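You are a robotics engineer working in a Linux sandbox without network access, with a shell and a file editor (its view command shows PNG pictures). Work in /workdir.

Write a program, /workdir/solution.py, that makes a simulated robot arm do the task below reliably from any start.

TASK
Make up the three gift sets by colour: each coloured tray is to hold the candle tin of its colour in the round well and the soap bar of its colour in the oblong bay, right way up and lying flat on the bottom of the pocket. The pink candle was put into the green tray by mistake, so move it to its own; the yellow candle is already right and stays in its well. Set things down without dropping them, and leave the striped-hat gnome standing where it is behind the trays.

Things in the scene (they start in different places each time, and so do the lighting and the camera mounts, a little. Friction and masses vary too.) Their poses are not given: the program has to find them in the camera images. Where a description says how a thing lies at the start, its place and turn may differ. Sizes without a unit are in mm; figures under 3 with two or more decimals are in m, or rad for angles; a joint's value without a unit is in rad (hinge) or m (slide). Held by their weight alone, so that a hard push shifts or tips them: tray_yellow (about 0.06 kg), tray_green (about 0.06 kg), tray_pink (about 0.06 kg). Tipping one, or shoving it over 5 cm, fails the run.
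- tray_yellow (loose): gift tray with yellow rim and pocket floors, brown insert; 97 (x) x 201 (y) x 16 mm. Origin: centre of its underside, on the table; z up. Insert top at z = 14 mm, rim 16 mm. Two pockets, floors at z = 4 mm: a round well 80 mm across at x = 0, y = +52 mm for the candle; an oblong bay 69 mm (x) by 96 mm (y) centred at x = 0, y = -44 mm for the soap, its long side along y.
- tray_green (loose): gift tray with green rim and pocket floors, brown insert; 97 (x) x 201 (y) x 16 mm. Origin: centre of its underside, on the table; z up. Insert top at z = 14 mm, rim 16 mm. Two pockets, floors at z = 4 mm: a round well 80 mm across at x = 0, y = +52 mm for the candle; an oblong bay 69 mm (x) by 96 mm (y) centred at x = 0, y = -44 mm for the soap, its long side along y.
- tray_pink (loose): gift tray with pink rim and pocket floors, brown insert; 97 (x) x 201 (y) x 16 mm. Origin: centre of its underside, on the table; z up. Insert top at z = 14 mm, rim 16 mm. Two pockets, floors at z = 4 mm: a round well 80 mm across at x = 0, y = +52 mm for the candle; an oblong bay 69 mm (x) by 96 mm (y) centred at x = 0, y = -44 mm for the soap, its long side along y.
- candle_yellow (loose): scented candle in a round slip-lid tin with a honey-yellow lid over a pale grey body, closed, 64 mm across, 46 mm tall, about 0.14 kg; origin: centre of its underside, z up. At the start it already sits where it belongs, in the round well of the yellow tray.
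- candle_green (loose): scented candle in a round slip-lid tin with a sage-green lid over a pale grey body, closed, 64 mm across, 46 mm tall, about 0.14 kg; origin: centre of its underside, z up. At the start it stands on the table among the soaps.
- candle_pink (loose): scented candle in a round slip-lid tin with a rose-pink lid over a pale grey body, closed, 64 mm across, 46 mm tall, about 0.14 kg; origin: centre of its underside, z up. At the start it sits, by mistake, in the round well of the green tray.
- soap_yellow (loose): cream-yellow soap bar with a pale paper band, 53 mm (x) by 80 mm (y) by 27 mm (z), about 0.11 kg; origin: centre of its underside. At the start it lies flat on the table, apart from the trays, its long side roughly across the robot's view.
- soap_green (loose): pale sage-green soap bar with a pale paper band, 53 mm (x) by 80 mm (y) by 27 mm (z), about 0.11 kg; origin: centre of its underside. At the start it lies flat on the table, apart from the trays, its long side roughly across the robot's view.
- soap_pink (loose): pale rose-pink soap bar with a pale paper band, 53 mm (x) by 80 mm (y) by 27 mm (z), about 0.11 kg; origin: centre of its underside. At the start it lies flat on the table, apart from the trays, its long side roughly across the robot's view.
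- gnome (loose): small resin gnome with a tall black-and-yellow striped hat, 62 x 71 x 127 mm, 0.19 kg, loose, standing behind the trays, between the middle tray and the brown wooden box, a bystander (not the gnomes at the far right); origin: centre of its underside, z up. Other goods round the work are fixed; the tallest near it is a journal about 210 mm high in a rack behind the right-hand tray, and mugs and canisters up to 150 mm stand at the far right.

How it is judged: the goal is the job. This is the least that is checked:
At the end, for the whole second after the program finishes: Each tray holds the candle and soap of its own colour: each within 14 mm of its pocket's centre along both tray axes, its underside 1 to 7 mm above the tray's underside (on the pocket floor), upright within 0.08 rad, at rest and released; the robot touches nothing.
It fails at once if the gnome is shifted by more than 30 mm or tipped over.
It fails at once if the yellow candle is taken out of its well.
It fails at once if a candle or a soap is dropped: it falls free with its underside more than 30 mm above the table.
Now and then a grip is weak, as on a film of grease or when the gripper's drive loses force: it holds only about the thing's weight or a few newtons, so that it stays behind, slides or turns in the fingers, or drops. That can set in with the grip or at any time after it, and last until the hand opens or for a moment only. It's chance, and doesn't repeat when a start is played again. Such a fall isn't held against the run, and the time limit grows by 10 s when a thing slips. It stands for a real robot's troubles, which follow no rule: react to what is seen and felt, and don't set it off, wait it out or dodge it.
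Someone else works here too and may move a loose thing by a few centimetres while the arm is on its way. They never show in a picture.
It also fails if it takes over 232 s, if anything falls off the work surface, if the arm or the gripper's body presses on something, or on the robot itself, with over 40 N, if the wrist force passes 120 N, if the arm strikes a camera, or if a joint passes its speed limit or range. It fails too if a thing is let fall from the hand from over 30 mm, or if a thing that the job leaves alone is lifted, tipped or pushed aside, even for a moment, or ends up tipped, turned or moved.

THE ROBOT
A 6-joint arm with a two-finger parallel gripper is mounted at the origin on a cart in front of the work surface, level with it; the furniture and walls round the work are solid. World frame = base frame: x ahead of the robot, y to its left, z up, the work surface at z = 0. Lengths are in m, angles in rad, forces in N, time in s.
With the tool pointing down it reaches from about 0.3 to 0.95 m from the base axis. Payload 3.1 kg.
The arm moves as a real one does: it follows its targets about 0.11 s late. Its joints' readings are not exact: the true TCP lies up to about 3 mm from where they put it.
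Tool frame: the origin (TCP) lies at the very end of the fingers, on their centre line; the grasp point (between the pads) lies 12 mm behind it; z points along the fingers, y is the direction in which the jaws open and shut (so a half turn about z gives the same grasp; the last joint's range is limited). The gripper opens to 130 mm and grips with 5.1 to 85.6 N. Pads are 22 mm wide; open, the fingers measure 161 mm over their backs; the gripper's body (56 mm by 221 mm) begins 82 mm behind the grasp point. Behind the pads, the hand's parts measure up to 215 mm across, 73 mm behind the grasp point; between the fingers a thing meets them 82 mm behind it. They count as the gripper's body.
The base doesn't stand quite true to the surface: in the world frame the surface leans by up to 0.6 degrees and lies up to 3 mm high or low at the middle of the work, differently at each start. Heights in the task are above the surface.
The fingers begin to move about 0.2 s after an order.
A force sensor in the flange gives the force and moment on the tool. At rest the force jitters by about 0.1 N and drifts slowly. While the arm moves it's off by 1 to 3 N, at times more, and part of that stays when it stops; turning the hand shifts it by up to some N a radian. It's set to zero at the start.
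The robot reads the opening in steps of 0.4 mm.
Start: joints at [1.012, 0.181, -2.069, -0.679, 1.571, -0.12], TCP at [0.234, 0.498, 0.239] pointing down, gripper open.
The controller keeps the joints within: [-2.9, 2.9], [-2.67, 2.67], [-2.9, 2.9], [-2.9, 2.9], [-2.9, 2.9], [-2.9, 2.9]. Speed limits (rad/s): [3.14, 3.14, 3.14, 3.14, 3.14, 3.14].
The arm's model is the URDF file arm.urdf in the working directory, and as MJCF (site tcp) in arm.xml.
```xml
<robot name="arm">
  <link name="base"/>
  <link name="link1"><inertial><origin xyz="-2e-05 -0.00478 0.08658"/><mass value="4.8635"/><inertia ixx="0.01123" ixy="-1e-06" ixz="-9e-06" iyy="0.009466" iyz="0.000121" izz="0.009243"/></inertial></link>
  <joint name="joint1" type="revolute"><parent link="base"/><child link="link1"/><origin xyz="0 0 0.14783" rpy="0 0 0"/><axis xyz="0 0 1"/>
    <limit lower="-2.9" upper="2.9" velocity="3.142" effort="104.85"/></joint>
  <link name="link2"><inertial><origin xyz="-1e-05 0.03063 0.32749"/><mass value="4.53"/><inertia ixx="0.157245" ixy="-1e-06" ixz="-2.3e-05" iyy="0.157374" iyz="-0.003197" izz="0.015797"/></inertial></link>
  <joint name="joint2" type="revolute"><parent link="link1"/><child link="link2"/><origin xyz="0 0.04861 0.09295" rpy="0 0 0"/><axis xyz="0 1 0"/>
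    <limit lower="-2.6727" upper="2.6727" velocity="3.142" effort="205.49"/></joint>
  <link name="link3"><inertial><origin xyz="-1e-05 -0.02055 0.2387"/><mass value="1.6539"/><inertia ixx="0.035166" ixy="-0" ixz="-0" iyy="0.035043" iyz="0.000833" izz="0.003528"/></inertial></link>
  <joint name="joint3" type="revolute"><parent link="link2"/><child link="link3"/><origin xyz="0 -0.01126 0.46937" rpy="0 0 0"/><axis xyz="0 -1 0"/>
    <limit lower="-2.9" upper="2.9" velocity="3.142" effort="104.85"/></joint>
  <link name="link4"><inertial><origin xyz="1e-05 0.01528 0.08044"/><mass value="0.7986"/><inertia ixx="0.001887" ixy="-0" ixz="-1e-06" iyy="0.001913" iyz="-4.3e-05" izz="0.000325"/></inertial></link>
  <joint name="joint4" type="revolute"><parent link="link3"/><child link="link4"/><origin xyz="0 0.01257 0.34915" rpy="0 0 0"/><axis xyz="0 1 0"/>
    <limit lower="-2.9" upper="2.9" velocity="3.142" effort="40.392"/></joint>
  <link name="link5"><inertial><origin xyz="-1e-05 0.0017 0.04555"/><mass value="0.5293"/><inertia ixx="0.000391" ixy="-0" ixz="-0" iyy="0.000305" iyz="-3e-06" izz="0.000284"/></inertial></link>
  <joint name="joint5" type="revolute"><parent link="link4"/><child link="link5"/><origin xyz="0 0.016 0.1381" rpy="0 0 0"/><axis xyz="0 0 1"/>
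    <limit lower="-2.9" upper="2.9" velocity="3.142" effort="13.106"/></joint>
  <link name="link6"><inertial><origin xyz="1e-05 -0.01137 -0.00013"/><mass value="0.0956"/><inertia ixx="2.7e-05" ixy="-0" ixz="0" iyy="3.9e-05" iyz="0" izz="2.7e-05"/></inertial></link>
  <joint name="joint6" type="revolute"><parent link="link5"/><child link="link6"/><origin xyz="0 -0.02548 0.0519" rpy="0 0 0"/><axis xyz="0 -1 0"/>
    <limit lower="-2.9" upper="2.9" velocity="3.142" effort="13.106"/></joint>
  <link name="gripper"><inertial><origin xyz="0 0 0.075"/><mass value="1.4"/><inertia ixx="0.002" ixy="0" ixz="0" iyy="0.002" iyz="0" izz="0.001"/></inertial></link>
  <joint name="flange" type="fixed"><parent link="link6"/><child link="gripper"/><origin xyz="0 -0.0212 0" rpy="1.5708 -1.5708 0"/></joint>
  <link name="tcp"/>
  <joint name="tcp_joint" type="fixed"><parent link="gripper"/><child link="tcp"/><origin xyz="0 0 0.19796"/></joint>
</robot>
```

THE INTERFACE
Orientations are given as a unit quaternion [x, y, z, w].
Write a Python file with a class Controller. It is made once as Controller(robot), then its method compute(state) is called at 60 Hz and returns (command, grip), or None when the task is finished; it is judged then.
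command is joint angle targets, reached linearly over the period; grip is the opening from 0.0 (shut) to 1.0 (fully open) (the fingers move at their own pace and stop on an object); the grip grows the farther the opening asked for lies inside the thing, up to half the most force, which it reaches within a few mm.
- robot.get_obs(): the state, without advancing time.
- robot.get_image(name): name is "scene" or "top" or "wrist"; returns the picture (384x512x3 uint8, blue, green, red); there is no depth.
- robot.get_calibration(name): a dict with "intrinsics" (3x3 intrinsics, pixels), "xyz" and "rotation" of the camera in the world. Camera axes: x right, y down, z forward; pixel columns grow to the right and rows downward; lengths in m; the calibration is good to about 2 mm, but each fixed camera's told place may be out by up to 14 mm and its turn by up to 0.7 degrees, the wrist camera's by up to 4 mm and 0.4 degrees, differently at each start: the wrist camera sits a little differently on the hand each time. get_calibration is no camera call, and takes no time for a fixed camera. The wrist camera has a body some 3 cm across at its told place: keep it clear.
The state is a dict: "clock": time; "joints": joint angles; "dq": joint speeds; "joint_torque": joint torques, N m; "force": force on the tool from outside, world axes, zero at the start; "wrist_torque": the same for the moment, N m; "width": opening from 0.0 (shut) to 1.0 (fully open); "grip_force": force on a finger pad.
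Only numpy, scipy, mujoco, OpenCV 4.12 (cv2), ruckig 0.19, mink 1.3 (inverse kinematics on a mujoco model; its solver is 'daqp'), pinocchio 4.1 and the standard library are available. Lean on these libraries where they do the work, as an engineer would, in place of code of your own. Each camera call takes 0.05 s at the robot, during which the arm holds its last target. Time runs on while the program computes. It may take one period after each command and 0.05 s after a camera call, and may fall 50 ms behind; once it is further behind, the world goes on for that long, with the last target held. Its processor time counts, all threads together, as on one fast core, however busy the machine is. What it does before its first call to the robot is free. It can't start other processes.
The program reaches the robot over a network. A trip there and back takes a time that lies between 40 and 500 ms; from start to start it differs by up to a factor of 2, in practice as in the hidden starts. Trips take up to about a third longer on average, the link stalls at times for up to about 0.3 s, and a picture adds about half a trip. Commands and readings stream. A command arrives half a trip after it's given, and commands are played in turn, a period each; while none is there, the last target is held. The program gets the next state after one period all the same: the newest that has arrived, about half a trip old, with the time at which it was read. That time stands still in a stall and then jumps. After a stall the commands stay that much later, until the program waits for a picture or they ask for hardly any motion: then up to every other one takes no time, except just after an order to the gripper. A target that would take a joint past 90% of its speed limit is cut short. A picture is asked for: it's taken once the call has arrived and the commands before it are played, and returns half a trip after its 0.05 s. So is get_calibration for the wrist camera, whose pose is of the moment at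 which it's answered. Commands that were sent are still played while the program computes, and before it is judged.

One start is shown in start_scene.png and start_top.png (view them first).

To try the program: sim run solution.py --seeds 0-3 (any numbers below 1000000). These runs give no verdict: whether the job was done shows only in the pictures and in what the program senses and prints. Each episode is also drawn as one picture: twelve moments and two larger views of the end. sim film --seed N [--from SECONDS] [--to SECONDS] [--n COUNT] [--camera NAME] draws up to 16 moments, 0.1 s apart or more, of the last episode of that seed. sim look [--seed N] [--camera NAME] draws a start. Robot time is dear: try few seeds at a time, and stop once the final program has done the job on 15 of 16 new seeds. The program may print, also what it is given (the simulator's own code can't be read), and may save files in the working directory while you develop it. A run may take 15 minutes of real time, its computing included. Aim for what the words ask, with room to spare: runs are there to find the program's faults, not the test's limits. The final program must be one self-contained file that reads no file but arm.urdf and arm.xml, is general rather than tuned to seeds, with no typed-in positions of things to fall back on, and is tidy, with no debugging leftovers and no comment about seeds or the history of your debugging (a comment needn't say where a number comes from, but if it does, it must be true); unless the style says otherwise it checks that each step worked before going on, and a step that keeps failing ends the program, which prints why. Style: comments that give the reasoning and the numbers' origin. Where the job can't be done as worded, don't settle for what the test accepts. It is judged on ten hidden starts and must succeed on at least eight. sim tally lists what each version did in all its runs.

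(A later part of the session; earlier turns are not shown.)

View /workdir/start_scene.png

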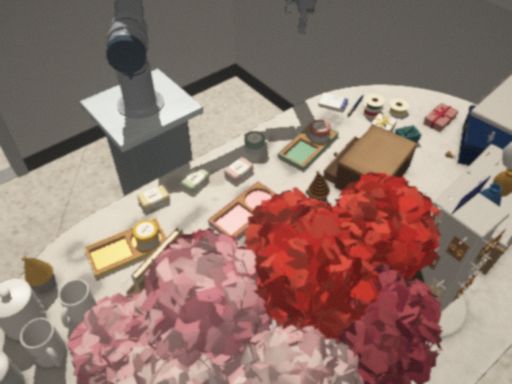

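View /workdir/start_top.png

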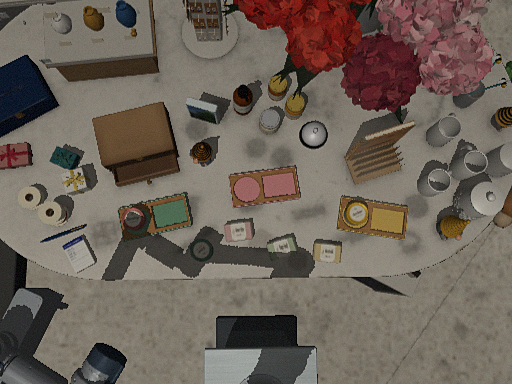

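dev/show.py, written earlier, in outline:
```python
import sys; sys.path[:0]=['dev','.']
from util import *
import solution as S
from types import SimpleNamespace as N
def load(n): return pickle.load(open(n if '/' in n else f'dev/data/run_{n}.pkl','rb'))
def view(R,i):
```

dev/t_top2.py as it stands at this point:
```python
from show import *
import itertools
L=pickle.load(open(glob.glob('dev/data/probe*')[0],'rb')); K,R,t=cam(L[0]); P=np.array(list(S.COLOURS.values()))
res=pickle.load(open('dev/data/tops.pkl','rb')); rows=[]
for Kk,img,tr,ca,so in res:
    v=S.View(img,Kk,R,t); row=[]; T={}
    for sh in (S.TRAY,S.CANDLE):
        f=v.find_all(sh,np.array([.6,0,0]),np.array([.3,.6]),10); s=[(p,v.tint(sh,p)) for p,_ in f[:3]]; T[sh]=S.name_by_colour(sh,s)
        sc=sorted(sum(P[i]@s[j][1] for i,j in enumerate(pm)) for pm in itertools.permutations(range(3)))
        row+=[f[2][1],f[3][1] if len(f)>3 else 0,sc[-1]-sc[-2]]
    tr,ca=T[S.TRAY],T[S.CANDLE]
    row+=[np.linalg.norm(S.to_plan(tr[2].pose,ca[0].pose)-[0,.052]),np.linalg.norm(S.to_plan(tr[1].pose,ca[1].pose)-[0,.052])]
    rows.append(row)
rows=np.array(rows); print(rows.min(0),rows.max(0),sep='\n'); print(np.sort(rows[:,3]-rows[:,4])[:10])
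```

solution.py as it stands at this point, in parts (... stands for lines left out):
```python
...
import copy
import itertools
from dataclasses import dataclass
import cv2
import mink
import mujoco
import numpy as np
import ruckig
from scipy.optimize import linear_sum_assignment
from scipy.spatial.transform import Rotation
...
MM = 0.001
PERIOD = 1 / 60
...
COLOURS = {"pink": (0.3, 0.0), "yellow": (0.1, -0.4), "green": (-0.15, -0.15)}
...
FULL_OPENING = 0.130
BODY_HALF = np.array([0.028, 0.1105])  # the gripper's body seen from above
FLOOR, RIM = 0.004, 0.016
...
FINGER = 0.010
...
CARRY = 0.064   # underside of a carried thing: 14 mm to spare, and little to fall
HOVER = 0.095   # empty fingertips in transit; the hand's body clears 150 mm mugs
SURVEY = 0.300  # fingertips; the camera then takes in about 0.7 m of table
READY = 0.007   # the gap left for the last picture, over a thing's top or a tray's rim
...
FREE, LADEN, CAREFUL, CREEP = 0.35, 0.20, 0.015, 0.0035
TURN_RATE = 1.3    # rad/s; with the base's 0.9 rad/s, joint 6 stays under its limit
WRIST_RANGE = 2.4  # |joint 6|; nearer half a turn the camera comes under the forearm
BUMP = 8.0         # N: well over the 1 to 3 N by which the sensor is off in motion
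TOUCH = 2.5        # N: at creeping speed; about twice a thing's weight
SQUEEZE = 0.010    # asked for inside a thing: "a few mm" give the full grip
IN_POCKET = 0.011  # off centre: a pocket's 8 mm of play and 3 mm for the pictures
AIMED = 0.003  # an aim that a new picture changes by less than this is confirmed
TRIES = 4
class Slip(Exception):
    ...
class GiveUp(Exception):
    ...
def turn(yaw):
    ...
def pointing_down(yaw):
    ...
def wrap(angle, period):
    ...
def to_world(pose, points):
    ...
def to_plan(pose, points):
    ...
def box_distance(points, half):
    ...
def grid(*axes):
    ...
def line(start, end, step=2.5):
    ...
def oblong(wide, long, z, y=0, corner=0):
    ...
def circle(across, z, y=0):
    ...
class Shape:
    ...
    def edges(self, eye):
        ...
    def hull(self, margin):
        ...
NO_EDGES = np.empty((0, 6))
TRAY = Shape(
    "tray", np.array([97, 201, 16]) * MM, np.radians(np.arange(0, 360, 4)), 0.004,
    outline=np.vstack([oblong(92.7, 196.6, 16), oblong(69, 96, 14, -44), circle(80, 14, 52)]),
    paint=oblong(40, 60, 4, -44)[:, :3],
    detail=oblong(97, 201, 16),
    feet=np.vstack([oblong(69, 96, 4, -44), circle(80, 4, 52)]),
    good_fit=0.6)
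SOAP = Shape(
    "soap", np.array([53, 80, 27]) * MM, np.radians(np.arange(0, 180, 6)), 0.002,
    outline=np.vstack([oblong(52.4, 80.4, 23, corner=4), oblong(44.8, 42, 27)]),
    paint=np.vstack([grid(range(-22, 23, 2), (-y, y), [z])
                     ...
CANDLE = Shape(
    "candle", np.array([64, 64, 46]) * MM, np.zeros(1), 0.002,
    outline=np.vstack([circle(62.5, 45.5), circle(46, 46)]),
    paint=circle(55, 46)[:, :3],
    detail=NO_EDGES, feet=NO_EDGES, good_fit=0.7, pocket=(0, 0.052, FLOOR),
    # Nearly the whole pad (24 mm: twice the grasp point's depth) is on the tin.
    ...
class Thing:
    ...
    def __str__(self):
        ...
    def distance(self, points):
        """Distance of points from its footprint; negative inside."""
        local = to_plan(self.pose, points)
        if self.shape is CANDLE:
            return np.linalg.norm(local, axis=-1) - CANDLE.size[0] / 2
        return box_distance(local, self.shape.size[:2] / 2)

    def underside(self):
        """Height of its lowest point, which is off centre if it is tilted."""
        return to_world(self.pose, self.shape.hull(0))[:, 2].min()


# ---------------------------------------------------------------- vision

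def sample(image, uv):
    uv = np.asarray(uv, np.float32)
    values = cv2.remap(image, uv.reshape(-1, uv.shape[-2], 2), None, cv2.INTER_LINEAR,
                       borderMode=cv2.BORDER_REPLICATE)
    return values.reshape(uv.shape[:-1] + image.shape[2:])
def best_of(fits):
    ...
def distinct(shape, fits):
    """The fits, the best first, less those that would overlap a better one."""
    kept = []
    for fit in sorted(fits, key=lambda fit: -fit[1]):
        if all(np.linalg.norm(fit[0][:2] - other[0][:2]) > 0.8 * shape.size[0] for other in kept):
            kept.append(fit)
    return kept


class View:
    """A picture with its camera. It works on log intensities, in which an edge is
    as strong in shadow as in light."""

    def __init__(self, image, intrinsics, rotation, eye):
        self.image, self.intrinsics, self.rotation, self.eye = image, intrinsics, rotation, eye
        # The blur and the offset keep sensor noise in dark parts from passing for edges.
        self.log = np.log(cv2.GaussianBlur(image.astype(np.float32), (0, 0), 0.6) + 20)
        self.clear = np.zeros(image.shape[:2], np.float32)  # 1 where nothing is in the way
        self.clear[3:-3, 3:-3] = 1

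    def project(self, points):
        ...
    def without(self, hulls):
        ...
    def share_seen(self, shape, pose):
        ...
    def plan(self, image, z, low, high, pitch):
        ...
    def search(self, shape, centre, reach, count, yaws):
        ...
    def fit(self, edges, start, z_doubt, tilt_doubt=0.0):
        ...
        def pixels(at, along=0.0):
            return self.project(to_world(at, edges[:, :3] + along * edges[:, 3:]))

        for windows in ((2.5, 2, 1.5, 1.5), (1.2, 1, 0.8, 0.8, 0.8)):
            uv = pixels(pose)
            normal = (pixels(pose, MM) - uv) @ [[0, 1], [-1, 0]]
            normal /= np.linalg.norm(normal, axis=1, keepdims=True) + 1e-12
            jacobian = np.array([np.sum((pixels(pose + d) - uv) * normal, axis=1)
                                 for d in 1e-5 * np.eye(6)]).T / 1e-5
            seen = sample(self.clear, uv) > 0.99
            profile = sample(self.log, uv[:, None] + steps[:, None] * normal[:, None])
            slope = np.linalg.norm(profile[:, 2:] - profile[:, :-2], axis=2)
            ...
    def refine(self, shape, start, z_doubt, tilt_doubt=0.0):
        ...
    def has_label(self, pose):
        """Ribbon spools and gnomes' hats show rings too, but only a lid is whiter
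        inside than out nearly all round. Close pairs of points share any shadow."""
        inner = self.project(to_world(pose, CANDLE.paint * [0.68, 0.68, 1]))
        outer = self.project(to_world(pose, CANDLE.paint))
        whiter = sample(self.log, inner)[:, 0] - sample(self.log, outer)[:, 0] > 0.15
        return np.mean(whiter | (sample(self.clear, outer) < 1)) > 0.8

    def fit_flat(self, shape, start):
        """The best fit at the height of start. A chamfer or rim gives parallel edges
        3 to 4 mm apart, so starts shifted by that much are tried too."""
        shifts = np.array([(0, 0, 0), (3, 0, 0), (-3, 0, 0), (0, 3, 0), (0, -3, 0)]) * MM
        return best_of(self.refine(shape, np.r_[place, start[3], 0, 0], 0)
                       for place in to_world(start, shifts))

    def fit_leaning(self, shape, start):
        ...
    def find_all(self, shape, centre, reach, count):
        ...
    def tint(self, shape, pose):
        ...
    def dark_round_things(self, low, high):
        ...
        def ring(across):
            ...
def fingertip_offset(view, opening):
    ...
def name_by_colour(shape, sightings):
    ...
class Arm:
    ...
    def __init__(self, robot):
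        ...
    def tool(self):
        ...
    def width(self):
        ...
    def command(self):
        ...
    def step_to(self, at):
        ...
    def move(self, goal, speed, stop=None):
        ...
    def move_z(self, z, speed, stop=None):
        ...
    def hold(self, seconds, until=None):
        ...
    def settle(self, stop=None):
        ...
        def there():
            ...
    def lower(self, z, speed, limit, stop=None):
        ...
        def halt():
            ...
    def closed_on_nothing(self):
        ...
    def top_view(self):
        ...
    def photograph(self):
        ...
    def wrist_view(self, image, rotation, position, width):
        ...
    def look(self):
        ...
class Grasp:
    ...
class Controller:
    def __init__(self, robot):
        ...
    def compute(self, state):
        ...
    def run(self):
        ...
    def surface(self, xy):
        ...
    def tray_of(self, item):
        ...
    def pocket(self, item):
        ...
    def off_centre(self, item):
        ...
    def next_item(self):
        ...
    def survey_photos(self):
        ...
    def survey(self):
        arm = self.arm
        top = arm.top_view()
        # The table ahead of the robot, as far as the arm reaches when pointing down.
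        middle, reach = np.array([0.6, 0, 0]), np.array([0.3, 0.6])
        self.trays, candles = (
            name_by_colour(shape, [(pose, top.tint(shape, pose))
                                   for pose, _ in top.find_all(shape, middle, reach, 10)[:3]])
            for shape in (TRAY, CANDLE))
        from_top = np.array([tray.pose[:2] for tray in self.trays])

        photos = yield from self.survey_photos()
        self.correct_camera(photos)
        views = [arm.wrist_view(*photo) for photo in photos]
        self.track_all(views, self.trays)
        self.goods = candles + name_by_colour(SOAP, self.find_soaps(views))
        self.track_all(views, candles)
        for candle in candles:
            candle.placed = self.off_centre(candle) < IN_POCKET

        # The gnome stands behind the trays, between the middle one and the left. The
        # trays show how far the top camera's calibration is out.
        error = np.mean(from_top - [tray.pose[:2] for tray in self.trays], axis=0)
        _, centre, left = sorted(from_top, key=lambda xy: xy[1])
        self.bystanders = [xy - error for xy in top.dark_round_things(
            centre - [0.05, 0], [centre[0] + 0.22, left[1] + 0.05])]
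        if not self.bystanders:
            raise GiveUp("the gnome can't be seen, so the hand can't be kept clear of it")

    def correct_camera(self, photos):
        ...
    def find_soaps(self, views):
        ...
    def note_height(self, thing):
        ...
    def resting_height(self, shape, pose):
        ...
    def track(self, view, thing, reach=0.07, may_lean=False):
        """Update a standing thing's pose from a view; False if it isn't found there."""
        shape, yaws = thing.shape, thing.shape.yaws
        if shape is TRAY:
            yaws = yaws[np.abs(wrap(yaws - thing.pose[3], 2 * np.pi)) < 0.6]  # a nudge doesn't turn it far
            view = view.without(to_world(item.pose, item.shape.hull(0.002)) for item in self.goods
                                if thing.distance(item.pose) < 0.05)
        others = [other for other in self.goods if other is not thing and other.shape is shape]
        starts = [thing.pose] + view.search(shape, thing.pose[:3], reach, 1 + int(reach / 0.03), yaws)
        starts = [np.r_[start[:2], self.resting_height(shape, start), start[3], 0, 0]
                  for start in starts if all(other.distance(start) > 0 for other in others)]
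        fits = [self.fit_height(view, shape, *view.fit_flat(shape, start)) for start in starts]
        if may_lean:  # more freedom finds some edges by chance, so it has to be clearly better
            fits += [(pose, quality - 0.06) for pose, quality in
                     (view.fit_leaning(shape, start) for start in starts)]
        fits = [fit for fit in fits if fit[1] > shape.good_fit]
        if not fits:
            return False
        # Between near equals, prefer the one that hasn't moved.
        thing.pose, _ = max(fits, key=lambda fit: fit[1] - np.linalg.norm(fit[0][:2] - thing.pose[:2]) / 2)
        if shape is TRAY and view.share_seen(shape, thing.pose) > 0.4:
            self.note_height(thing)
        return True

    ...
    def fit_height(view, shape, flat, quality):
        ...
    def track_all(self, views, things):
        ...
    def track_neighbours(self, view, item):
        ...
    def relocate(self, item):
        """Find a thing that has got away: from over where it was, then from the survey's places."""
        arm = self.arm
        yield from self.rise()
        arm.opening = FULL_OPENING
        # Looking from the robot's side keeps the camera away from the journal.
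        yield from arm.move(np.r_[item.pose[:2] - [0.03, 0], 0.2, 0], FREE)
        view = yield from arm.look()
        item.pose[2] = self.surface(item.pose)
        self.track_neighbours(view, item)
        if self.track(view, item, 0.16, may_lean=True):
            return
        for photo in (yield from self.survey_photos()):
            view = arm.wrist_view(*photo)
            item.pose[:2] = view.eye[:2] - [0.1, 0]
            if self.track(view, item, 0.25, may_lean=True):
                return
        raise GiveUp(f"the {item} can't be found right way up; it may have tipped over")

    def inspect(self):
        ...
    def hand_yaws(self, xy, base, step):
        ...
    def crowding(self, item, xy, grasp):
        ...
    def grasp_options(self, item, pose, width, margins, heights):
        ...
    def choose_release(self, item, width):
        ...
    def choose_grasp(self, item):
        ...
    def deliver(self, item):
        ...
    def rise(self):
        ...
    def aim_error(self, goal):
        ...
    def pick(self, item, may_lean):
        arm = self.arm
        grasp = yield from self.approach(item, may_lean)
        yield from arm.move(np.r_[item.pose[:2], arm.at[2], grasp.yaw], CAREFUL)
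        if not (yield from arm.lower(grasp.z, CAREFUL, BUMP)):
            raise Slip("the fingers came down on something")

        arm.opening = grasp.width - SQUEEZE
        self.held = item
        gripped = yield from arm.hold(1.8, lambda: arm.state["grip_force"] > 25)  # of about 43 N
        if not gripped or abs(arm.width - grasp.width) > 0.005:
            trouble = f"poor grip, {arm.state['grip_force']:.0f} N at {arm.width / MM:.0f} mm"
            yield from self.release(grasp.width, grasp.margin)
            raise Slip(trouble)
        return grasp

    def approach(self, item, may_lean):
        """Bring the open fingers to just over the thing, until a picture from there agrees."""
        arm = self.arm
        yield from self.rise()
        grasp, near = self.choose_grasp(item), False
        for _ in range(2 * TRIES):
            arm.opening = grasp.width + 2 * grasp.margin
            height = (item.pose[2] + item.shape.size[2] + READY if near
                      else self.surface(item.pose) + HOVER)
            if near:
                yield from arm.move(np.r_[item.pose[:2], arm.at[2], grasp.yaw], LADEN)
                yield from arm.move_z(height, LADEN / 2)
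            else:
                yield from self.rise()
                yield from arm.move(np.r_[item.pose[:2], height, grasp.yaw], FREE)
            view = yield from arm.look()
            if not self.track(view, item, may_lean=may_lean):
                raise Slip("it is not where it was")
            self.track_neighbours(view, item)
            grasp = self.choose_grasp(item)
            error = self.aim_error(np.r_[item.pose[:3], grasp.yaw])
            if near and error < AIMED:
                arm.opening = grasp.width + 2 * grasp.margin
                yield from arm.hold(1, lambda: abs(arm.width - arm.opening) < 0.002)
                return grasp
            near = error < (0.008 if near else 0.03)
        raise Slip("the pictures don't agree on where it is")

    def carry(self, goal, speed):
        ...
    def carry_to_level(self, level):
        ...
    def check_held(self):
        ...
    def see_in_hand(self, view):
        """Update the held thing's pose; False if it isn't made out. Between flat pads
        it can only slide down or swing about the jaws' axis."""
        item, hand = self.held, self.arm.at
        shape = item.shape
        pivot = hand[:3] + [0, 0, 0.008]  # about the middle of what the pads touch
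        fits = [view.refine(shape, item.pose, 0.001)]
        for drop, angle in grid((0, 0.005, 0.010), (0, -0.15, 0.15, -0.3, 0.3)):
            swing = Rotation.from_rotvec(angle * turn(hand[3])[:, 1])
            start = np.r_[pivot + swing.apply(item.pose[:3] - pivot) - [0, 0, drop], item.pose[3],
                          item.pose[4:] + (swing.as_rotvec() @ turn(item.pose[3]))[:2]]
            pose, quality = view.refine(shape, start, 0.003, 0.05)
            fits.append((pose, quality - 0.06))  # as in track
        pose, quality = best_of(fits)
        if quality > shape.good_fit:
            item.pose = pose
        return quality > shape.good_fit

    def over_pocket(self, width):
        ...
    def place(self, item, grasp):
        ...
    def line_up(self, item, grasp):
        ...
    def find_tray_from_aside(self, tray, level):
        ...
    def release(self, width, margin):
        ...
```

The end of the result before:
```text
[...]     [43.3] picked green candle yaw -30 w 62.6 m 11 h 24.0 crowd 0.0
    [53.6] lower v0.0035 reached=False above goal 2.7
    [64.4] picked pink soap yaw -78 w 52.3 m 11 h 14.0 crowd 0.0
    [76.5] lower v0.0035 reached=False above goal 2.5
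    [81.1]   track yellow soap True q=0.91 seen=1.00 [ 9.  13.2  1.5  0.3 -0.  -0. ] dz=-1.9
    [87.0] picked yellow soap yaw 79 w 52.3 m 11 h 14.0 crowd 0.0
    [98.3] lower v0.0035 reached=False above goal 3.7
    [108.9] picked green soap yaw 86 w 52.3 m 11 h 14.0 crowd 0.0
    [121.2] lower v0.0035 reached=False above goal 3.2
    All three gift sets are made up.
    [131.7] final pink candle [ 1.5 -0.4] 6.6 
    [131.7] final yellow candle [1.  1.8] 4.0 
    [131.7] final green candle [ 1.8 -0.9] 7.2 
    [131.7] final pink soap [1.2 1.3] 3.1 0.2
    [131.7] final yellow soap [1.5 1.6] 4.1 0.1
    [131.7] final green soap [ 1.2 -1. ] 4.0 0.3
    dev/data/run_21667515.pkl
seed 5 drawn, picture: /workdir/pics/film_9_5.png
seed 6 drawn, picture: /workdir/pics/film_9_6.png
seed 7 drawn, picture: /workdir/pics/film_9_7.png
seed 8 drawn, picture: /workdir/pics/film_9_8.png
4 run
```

```bash
cd /workdir; python dev/show.py 21656471 17 43; python - <<'E'
import sys; sys.path.insert(0,'dev')
from show import *
for n in ('21656471','21667772','21619297'):
  R=load(n)
  for k,nm,c,pose,ok,q,sn in R['fits']:
    if nm=='candle' and c!='yellow' and 2<k<14:
        v=view(R,k); i=S.sample(v.log,v.project(S.to_world(pose,S.CANDLE.paint*[.68,.68,1]))); o=S.sample(v.log,v.project(S.to_world(pose,S.CANDLE.paint)))
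        print(n,k,c,ok,np.percentile(i-o,20,axis=0).round(2),np.median(i-o,axis=0).round(2))
E
```

View /workdir/m.png

```text
21656471 3 pink True [ 0.52  0.42 -0.01] [0.6  0.58 0.21]
21656471 4 pink True [0.47 0.44 0.08] [0.59 0.57 0.21]
21656471 5 pink True [ 0.39  0.25 -0.01] [0.59 0.56 0.2 ]
21656471 6 pink True [ 0.36  0.23 -0.02] [0.59 0.57 0.2 ]
21656471 7 pink True [ 0.44  0.31 -0.01] [0.6  0.57 0.21]
21656471 8 green True [0.31 0.1  0.21] [0.46 0.4  0.6 ]
21656471 9 green False [-0.07 -0.14  0.06] [0.45 0.38 0.6 ]
21656471 10 green True [0.41 0.34 0.55] [0.45 0.38 0.59]
21656471 11 green True [0.28 0.07 0.18] [0.46 0.4  0.61]
21656471 12 green False [-0.08 -0.15  0.06] [0.44 0.38 0.59]
21656471 13 green True [0.41 0.34 0.56] [0.45 0.38 0.6 ]
21667772 3 pink True [0.56 0.48 0.07] [0.61 0.51 0.1 ]
21667772 4 pink True [0.48 0.46 0.06] [0.6  0.5  0.08]
21667772 5 pink True [0.54 0.49 0.07] [0.6  0.51 0.13]
21667772 6 pink True [0.54 0.47 0.07] [0.6  0.52 0.12]
21667772 7 pink True [0.57 0.47 0.06] [0.6  0.51 0.09]
21667772 8 green True [0.43 0.27 0.44] [0.45 0.31 0.51]
21667772 9 green True [0.41 0.29 0.46] [0.46 0.33 0.56]
21667772 10 green True [0.4  0.28 0.45] [0.45 0.34 0.57]
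21667772 11 green True [0.4  0.28 0.45] [0.45 0.33 0.57]
21667772 12 green True [0.43 0.28 0.45] [0.46 0.31 0.51]
21619297 3 pink True [ 0.26  0.24 -0.12] [0.53 0.51 0.17]
21619297 4 pink True [0.44 0.39 0.01] [0.53 0.49 0.15]
21619297 5 pink True [ 0.25  0.21 -0.13] [0.5  0.49 0.16]
21619297 6 pink True [ 0.22  0.19 -0.14] [0.51 0.5  0.16]
21619297 7 pink True [0.46 0.44 0.07] [0.54 0.48 0.11]
21619297 8 green True [0.13 0.04 0.23] [0.33 0.27 0.46]
21619297 9 green True [0.08 0.02 0.22] [0.35 0.29 0.48]
21619297 10 green True [0.32 0.26 0.46] [0.4  0.34 0.53]
21619297 11 green True [0.31 0.25 0.45] [0.4  0.34 0.54]
21619297 12 green True [0.3  0.25 0.44] [0.41 0.34 0.53]
```

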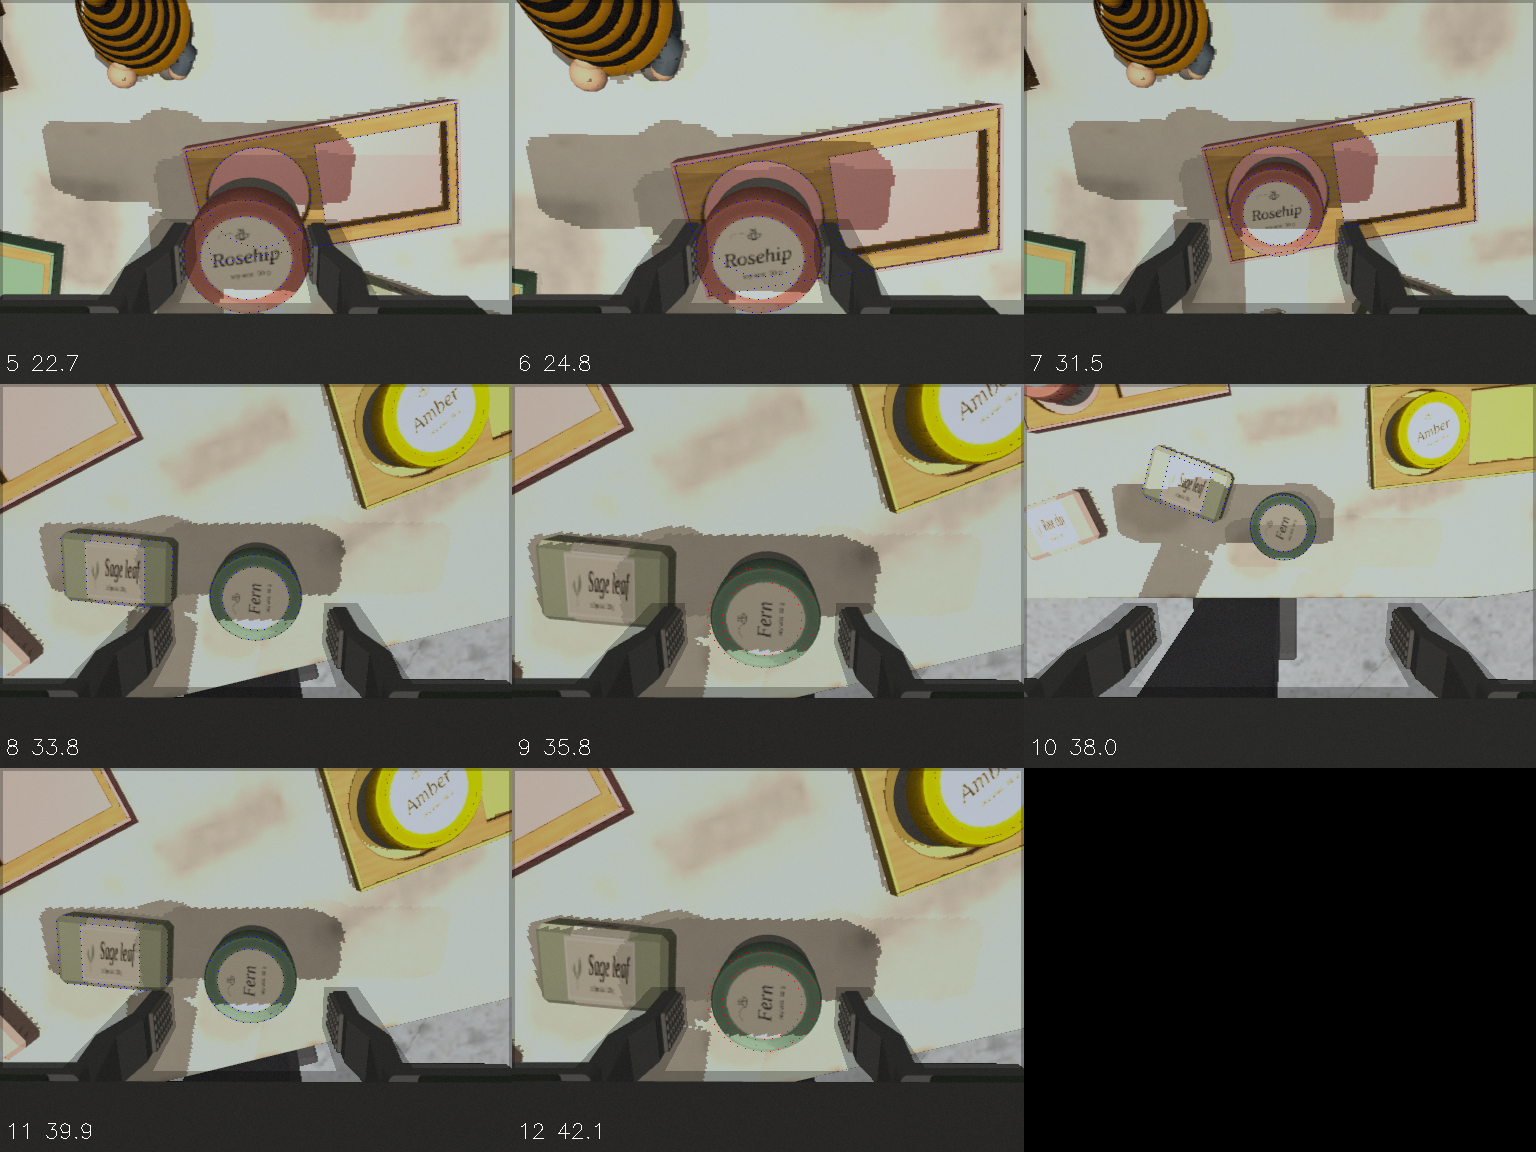

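```bash
cd /workdir; cat > dev/t_r.py <<'E'
from show import *
import collections
st=collections.defaultdict(list)
for n in sys.argv[1:]:
    R=load(n); ref={}; last={}
    for k,nm,c,pose,ok,q,sn in R['fits']:
        if nm=='tray' and R['photos'][k][1][2][2]<.12: ref.setdefault(c,[]).append(pose[2])
    ref={c:np.median(z) for c,z in ref.items()}
    N_=len(R['photos'])
    for k,nm,c,pose,ok,q,sn in R['fits']:
        far=R['photos'][k][1][2][2]>.25
        vs=[view(R,j) for j in ((k-2,k-1,k) if far else (k,))]; v=max(vs,key=lambda v:v.share_seen(SH[nm],pose))
        last[nm,c]=pose
        if nm=='tray': v=v.without(S.to_world(p,SH[a].hull(.002)) for (a,b),p in last.items() if a!='tray' and np.linalg.norm(p[:2]-pose[:2])<.1)
        p,qq=v.refine(SH[nm],v.fit_flat(SH[nm],pose)[0],.002)
        dz=np.nan
        if c in ref and (nm=='tray' or (k==N_-1 and np.linalg.norm(last['tray',c][:2]-pose[:2])<.07)): dz=p[2]-ref[c]-(0 if nm=='tray' else .004)
        st[nm,'far' if far else 'hand' if sn<0 else 'near'].append((qq,dz*1e3,(p[2]-pose[2])*1e3))
for k,a in sorted(st.items()):
    a=np.array(a); print(k,len(a),'q',np.sort(a[:,0])[:5].round(2),np.median(a[:,0]).round(2),'dz',np.nanmean(a[:,1]).round(1),np.nanstd(a[:,1]).round(1),'chg',a[:,2].mean().round(1),a[:,2].std().round(1))
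E
RUNS="21656471 21667772 21666166 21667515 21619297"; python -W ignore dev/t_r.py $RUNS
python - <<'E'
s=open('solution.py').read()
i=s.index('        """Ribbon spools'); j=s.index("    def fit_flat")
s=s[:i]+'''        """Ribbon spools and gnomes' hats show rings too, but a lid is whiter inside than
        out: by 0.33 or more in sample pictures. The median shrugs off a shadow's edge."""
        inner, outer = (sample(self.log, self.project(to_world(pose, CANDLE.paint * [k, k, 1])))[:, 0]
                        for k in (0.68, 1))
        return np.median(inner - outer) > 0.2

'''+s[j:]
s=s.replace('''        self.log = np.log(cv2.GaussianBlur(image.astype(np.float32), (0, 0), 0.6) + 20)
''','''        self.smooth = cv2.GaussianBlur(image.astype(np.float32), (0, 0), 0.6) + 20
        self.log = np.log(self.smooth)
''')
s=s.replace('''            profile = sample(self.log, uv[:, None] + steps[:, None] * normal[:, None])
''','''            profile = sample(self.smooth, uv[:, None] + steps[:, None] * normal[:, None])
            profile /= profile.mean(1, keepdims=True)  # a log would move edges to their dark side
''')
s=s.replace('''    """A picture with its camera. It works on log intensities, in which an edge is
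    as strong in shadow as in light."""''','''    """A picture with its camera. It goes by ratios of brightness, in which an edge
    is as strong in shadow as in light."""''')
open('solution.py','w').write(s)
E
python -W ignore dev/t_r.py $RUNS; python dev/t_top2.py
```

```text
('candle', 'far') 28 q [0.86 0.89 0.89 0.9  0.9 ] 0.94 dz 3.1 1.9 chg 2.4 1.6
('candle', 'hand') 18 q [0.76 0.77 0.9  0.91 0.91] 0.92 dz nan nan chg -0.0 0.1
('candle', 'near') 62 q [0. 0. 0. 0. 0.] 0.92 dz nan nan chg 0.2 0.6
('soap', 'far') 12 q [0.75 0.78 0.78 0.79 0.8 ] 0.83 dz 0.2 2.2 chg 1.1 1.3
('soap', 'hand') 24 q [0.83 0.85 0.87 0.87 0.87] 0.9 dz nan nan chg 0.0 0.0
('soap', 'near') 51 q [0.72 0.73 0.76 0.76 0.77] 0.88 dz nan nan chg -0.0 0.1
('tray', 'far') 27 q [0.71 0.74 0.75 0.76 0.76] 0.81 dz -2.6 0.8 chg -0.4 0.4
('tray', 'near') 75 q [0.86 0.87 0.89 0.89 0.89] 0.93 dz -0.1 0.3 chg -0.1 0.2
('candle', 'far') 28 q [0.85 0.9  0.91 0.92 0.92] 0.95 dz 1.8 2.0 chg 1.2 1.6
('candle', 'hand') 18 q [0.76 0.77 0.85 0.86 0.86] 0.89 dz nan nan chg -0.3 0.1
('candle', 'near') 62 q [0.75 0.79 0.81 0.82 0.82] 0.89 dz nan nan chg -0.3 0.7
('soap', 'far') 12 q [0.77 0.78 0.78 0.79 0.8 ] 0.84 dz -0.3 2.1 chg 0.6 1.2
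('soap', 'hand') 24 q [0.85 0.86 0.86 0.87 0.87] 0.9 dz nan nan chg -0.1 0.1
('soap', 'near') 51 q [0.73 0.74 0.74 0.75 0.78] 0.88 dz nan nan chg -0.1 0.2
('tray', 'far') 27 q [0.72 0.72 0.73 0.73 0.74] 0.8 dz -1.5 0.9 chg 0.7 0.7
('tray', 'near') 75 q [0.83 0.85 0.85 0.85 0.86] 0.91 dz 0.1 0.4 chg 0.1 0.2
[0.7017 0.     0.0478 0.8196 0.     0.2736 0.0002 0.0005]
[0.8404 0.6374 0.2574 0.966  0.8173 0.459  0.0087 0.0081]
[0.0743 0.0929 0.1162 0.1225 0.1233 0.1243 0.125  0.1295 0.1326 0.1341]
```

```bash
cd /workdir; python - <<'E'
s=open('solution.py').read()
def rep(a,b):
    global s
    assert s.count(a)==1,a
    s=s.replace(a,b)
def between(a,b,new):
    global s
    i=s.index(a); j=s.index(b,i); s=s[:i]+new+s[j:]
between("    def underside(self)","# ---------------------------------------------------------------- vision",'''    def hull(self, margin=0.0):
        return to_world(self.pose, self.shape.hull(margin))

    def underside(self):
        """Height of its lowest point, which is off centre if it leans."""
        return self.hull()[:, 2].min()

    def grip_point(self):
        """About the middle of what the pads are to hold."""
        return to_world(self.pose, np.array([0, 0, self.shape.grip_height + 0.008]))


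''')
rep("to_world(item.pose, item.shape.hull(0.002)) for","item.hull(0.002) for")
between("        # The table ahead of the robot, as far","        from_top =",'''
        def three_from_top(shape, low, high):
            found = top.find_all(shape, np.r_[(low + high) / 2, 0], (high - low) / 2, 10)
            return name_by_colour(shape, [(pose, top.tint(shape, pose)) for pose, _ in found[:3]])

        # Trays may be anywhere ahead that the arm reaches; candles are in or before them.
        self.trays = three_from_top(TRAY, np.array([0.3, -0.6]), np.array([0.9, 0.6]))
''')
rep('''        from_top = np.array([tray.pose[:2] for tray in self.trays])
''','''        from_top = np.array([tray.pose[:2] for tray in self.trays])
        candles = three_from_top(CANDLE, from_top.min(0) - [0.2, 0.11], from_top.max(0) + [0.05, 0.11])
''')
rep("yield from arm.move(np.r_[item.pose[:2], arm.at[2], grasp.yaw], CAREFUL)","yield from arm.move(np.r_[item.grip_point()[:2], arm.at[2], grasp.yaw], CAREFUL)")
rep('''            raise Slip(trouble)
        return grasp
''','''            raise Slip(trouble)
        # The pads centre it, and square it up about all but the jaws' own axis.
        jaw_axis = turn(grasp.yaw - item.pose[3])[:2, 1]
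        item.pose[4:] = jaw_axis * (jaw_axis @ item.pose[4:])
        item.pose[:2] += arm.at[:2] - item.grip_point()[:2]
        return grasp
''')
between("            height = (item.pose[2] + item.shape.size[2] + READY","            view = yield from arm.look()",'''            xy = item.grip_point()[:2]
            if near:
                yield from arm.move(np.r_[xy, arm.at[2], grasp.yaw], LADEN)
                yield from arm.move_z(item.hull()[:, 2].max() + READY, LADEN / 2)
            else:
                yield from self.rise()
                yield from arm.move(np.r_[xy, self.surface(xy) + HOVER, grasp.yaw], FREE)
''')
rep("self.aim_error(np.r_[item.pose[:3], grasp.yaw])","self.aim_error(np.r_[item.grip_point(), grasp.yaw])")
rep('''        shape = item.shape
        pivot = hand[:3] + [0, 0, 0.008]  # about the middle of what the pads touch
''','''        shape, pivot = item.shape, item.grip_point()
        drops = np.arange(0, shape.size[2] - shape.grip_height, 0.005)
''')
rep("grid((0, 0.005, 0.010), (0, -0.15","grid(drops, (0, -0.15")
open('solution.py','w').write(s)
E
cat > dev/inject.py <<'E'

# fault injection: let go at a low height, in various places, on the first try at some things
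_C2=Controller
class Controller(_C2):
    done=set()
    def place(s,item,grasp):
        key=str(item); arm=s.arm
        plan={'pink candle':(0.,0.016),'green candle':None,'pink soap':(0.018,0.003),'yellow soap':(0.0,-0.02)}
        if key in plan and key not in s.done:
            s.done.add(key)
            if plan[key] is not None:
                yield from s.line_up(item,grasp)
                d=turn(s.tray_of(item).pose[3])@[plan[key][0],-plan[key][1] if item.shape is CANDLE else plan[key][1],0]
                yield from s.carry(arm.at+[*d,0],.05)
            o=arm.opening; arm.opening=grasp.width+.02; yield from arm.hold(1.); P('INJECT drop',key)
            yield from s.rise(); arm.opening=o; yield from arm.hold(.3)
        yield from super().place(item,grasp)
E
(cat solution.py dev/wrap.py dev/inject.py; echo VERB=0) > dev/rec.py; sim run dev/rec.py --seeds 5,9
```

```text
seed 5: ran (132.65 s, 11.62 s of it while the program computed)
  peaks (forces smoothed over 0.04 s; joint_speed as a share of its limit): {'wrist_N': 18.14, 'joint_speed': 0.53}
  printed:
    [0.2] tray [(array([510.6, 334. ,   0. ]), array([-21., -29.])), (array([ 520.8, -327.2,   -0. ]), array([ -4.4, -56. ])), (array([583.4,  14. ,  -0. ]), array([-3.1, -8.5]))]
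    [0.2] candle [(array([ 515.8, -275.6,   -0. ]), array([   7.6, -161.5])), (array([526.3, 388.5,   0. ]), array([ 65.3, -19.9])), (array([ 430.6, -142.6,    0. ]), array([-22.1, -30.2]))]
    [7.5] cam [  86.2   10.8 -177.4] [-4.3 -1.  -1.7]
    [7.5] soap [(array([432. ,  93.6,  -3.7]), array([ 18.7, -12.4])), (array([473.4, -45.8,  -3.7]), array([ -1.4, -21. ])), (array([394.7, 216.8,  -1.7]), array([ 12.2, -35.7]))]
    [7.5] lean [ 0.7  7.6 -4.1] by [[693.7 135.8]]
    [18.1] picked pink candle yaw 0 w 61.8 m 11 h 24.0 crowd 0.0
    19 s, pink candle: it slipped out of the fingers.
    [29.8] picked pink candle yaw 0 w 62.2 m 11 h 24.0 crowd 0.0
    [40.7] lower v0.0035 reached=False above goal 3.8
    [51.6] picked green candle yaw -15 w 61.5 m 11 h 24.0 crowd 0.0
    [52.6] INJECT drop green candle
    55 s, green candle: it slipped out of the fingers.
    [64.4] picked green candle yaw -15 w 61.5 m 11 h 24.0 crowd 0.0
    66 s, green candle: it slipped out of the fingers.
    [75.9] picked green candle yaw -15 w 61.5 m 11 h 24.0 crowd 0.0
    [87.8] lower v0.0035 reached=False above goal 3.6
    [99.1] picked pink soap yaw 109 w 52.3 m 11 h 14.0 crowd 0.0
    [107.3] INJECT drop pink soap
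    109 s, pink soap: it slipped out of the fingers.
    [111.8]   track pink soap True q=0.78 seen=1.00 [-1.1 -1.9 13.6  0.8 -5.4  0.2] dz=10.9
    [115.1]   track pink soap False q=0.49 seen=1.00 [0. 0. 0. 0. 0. 0.] dz=10.9
    115 s, pink soap: it is not where it was.
    [118.0]   track pink soap True q=0.85 seen=1.00 [  2.1   2.7   9.7  -0.9   5.8 -13.2] dz=4.5
    [121.3]   track pink soap False q=0.85 seen=1.00 [0. 0. 0. 0. 0. 0.] dz=4.5
    121 s, pink soap: it is not where it was.
    [124.1]   track pink soap True q=0.78 seen=1.00 [-0.7 -2.8 14.6  0.4 -5.5 12.9] dz=9.8
    [127.4]   track pink soap False q=0.43 seen=1.00 [0. 0. 0. 0. 0. 0.] dz=9.8
    127 s, pink soap: it is not where it was.
    Stopped: 4 tries at moving the pink soap failed.
    [130.3] final pink candle [1.1 0.2] 4.9 
    [130.3] final yellow candle [-0.2  1.4] 8.9 
    [130.3] final green candle [1.4 0.7] 5.6 
    [130.3] final pink soap [17.2  1.4] 14.6 0.6
    [130.3] final yellow soap [-71.9 601.1] 4.7 -4.7
    [130.3] final green soap [  52.9 -339.7] -3.6 -7.1
    dev/data/run_21716927.pkl
seed 9: ran (134.22 s, 10.75 s of it while the program computed)
  peaks (forces smoothed over 0.04 s; joint_speed as a share of its limit): {'wrist_N': 8.18, 'joint_speed': 0.43}; upsets: ['soap_yellow was moved 22 mm at 20.8 s']
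  printed:
    [0.3] tray [(array([544. , 337.7,   0. ]), array([ -1.8, -54.1])), (array([627.2,  11.7,  -0. ]), array([-18.5, -22.1])), (array([ 490.2, -300.6,   -0. ]), array([11.7, -6. ]))]
    [0.3] candle [(array([534.6, 388.9,   0. ]), array([  17. , -165.1])), (array([ 421.2, -177.8,    0. ]), array([-26.3, -26.3])), (array([645.9,  65.4,   0. ]), array([ 68.9, -17.1]))]
    [8.5] cam [  86.2   10.9 -177.4] [-1.8 -1.7  1.3]
    [8.5] soap [(array([427.6, 182.2,  -1.7]), array([ -1.3, -19.7])), (array([421.3, -81.2,  -2.2]), array([ 10.3, -28.5])), (array([440.8,  41.6,  -2.2]), array([14.8, -9.2]))]
    [8.5] lean [ 0.3  1.5 -2.3] by [[693.5 177.1]]
    [18.5] picked pink candle yaw 0 w 62.6 m 11 h 24.0 crowd 0.0
    [27.3] INJECT drop pink candle
    29 s, pink candle: it slipped out of the fingers.
    [30.9]   track pink candle True q=0.94 seen=1.00 [  1.9   2.3   7.7  39.5 -10.3  -1.9] dz=3.2
    [33.3]   track pink candle True q=0.90 seen=1.00 [  0.1   0.8  -2.1 -15.1   0.8  -4.5] dz=1.1
    [35.6]   track pink candle True q=0.90 seen=1.00 [-2.1 -0.3  1.9 -4.7 -0.4  2.5] dz=4.4
    [40.3] picked pink candle yaw -30 w 64.4 m 11 h 24.0 crowd 0.0
    [42.7]   inhand False q=0.62 [0. 0. 0. 0. 0. 0.]
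    [44.9]   inhand False q=0.64 [0. 0. 0. 0. 0. 0.]
    [52.8] lower v0.0035 reached=False above goal 2.1
    [55.4]   track pink candle True q=0.93 seen=1.00 [-1.6 -1.7 -4.  10.3  2.4  6.6] dz=-1.4
    [64.0] picked green candle yaw -30 w 62.2 m 11 h 24.0 crowd 0.0
    [65.0] INJECT drop green candle
    67 s, green candle: it slipped out of the fingers.
    [68.9]   track yellow soap True q=0.89 seen=1.00 [-20.1 -10.6   1.4   0.4  -0.    0. ] dz=-1.2
    [78.0] picked green candle yaw -45 w 62.9 m 11 h 24.0 crowd 0.0
    [89.6] lower v0.0035 reached=False above goal 1.0
    [100.5] picked pink soap yaw -118 w 52.3 m 11 h 14.0 crowd 0.0
    [109.7] INJECT drop pink soap
    112 s, pink soap: it slipped out of the fingers.
    [114.0]   track pink soap True q=0.75 seen=1.00 [-0.6 -5.6 18.8  0.5  8.7 -1.2] dz=15.7
    [117.3]   track pink soap False q=0.48 seen=1.00 [0. 0. 0. 0. 0. 0.] dz=15.7
    117 s, pink soap: it is not where it was.
    [123.1]   track pink soap False q=0.50 seen=1.00 [0. 0. 0. 0. 0. 0.] dz=13.8
    123 s, pink soap: it is not where it was.
    [125.9]   track pink soap True q=0.76 seen=1.00 [ -0.3   0.8  16.6  -0.4 -14.4   1.5] dz=12.7
    [128.9]   track pink soap False q=0.51 seen=1.00 [0. 0. 0. 0. 0. 0.] dz=12.7
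    129 s, pink soap: it is not where it was.
    [131.8]   track pink soap True q=0.71 seen=1.00 [-0.8  3.1  4.4 -0.6  6.3 -0.7] dz=0.0
    Stopped: 4 tries at moving the pink soap failed.
    [131.8] final pink candle [-2.2 -0.3] 2.2 
    [131.8] final yellow candle [ 1.8 -1.2] 3.6 
    [131.8] final green candle [0.5 0.1] 2.7 
    [131.8] final pink soap [14.8  3.1] 4.0 -0.2
    [131.8] final yellow soap [-232.  -333.7] 0.9 -13.7
    [131.8] final green soap [-226.9  166.8] -0.6 -9.5
    dev/data/run_21716038.pkl
seed 5 drawn, picture: /workdir/pics/film_11_5.png
seed 9 drawn, picture: /workdir/pics/film_11_9.png
2 run
```

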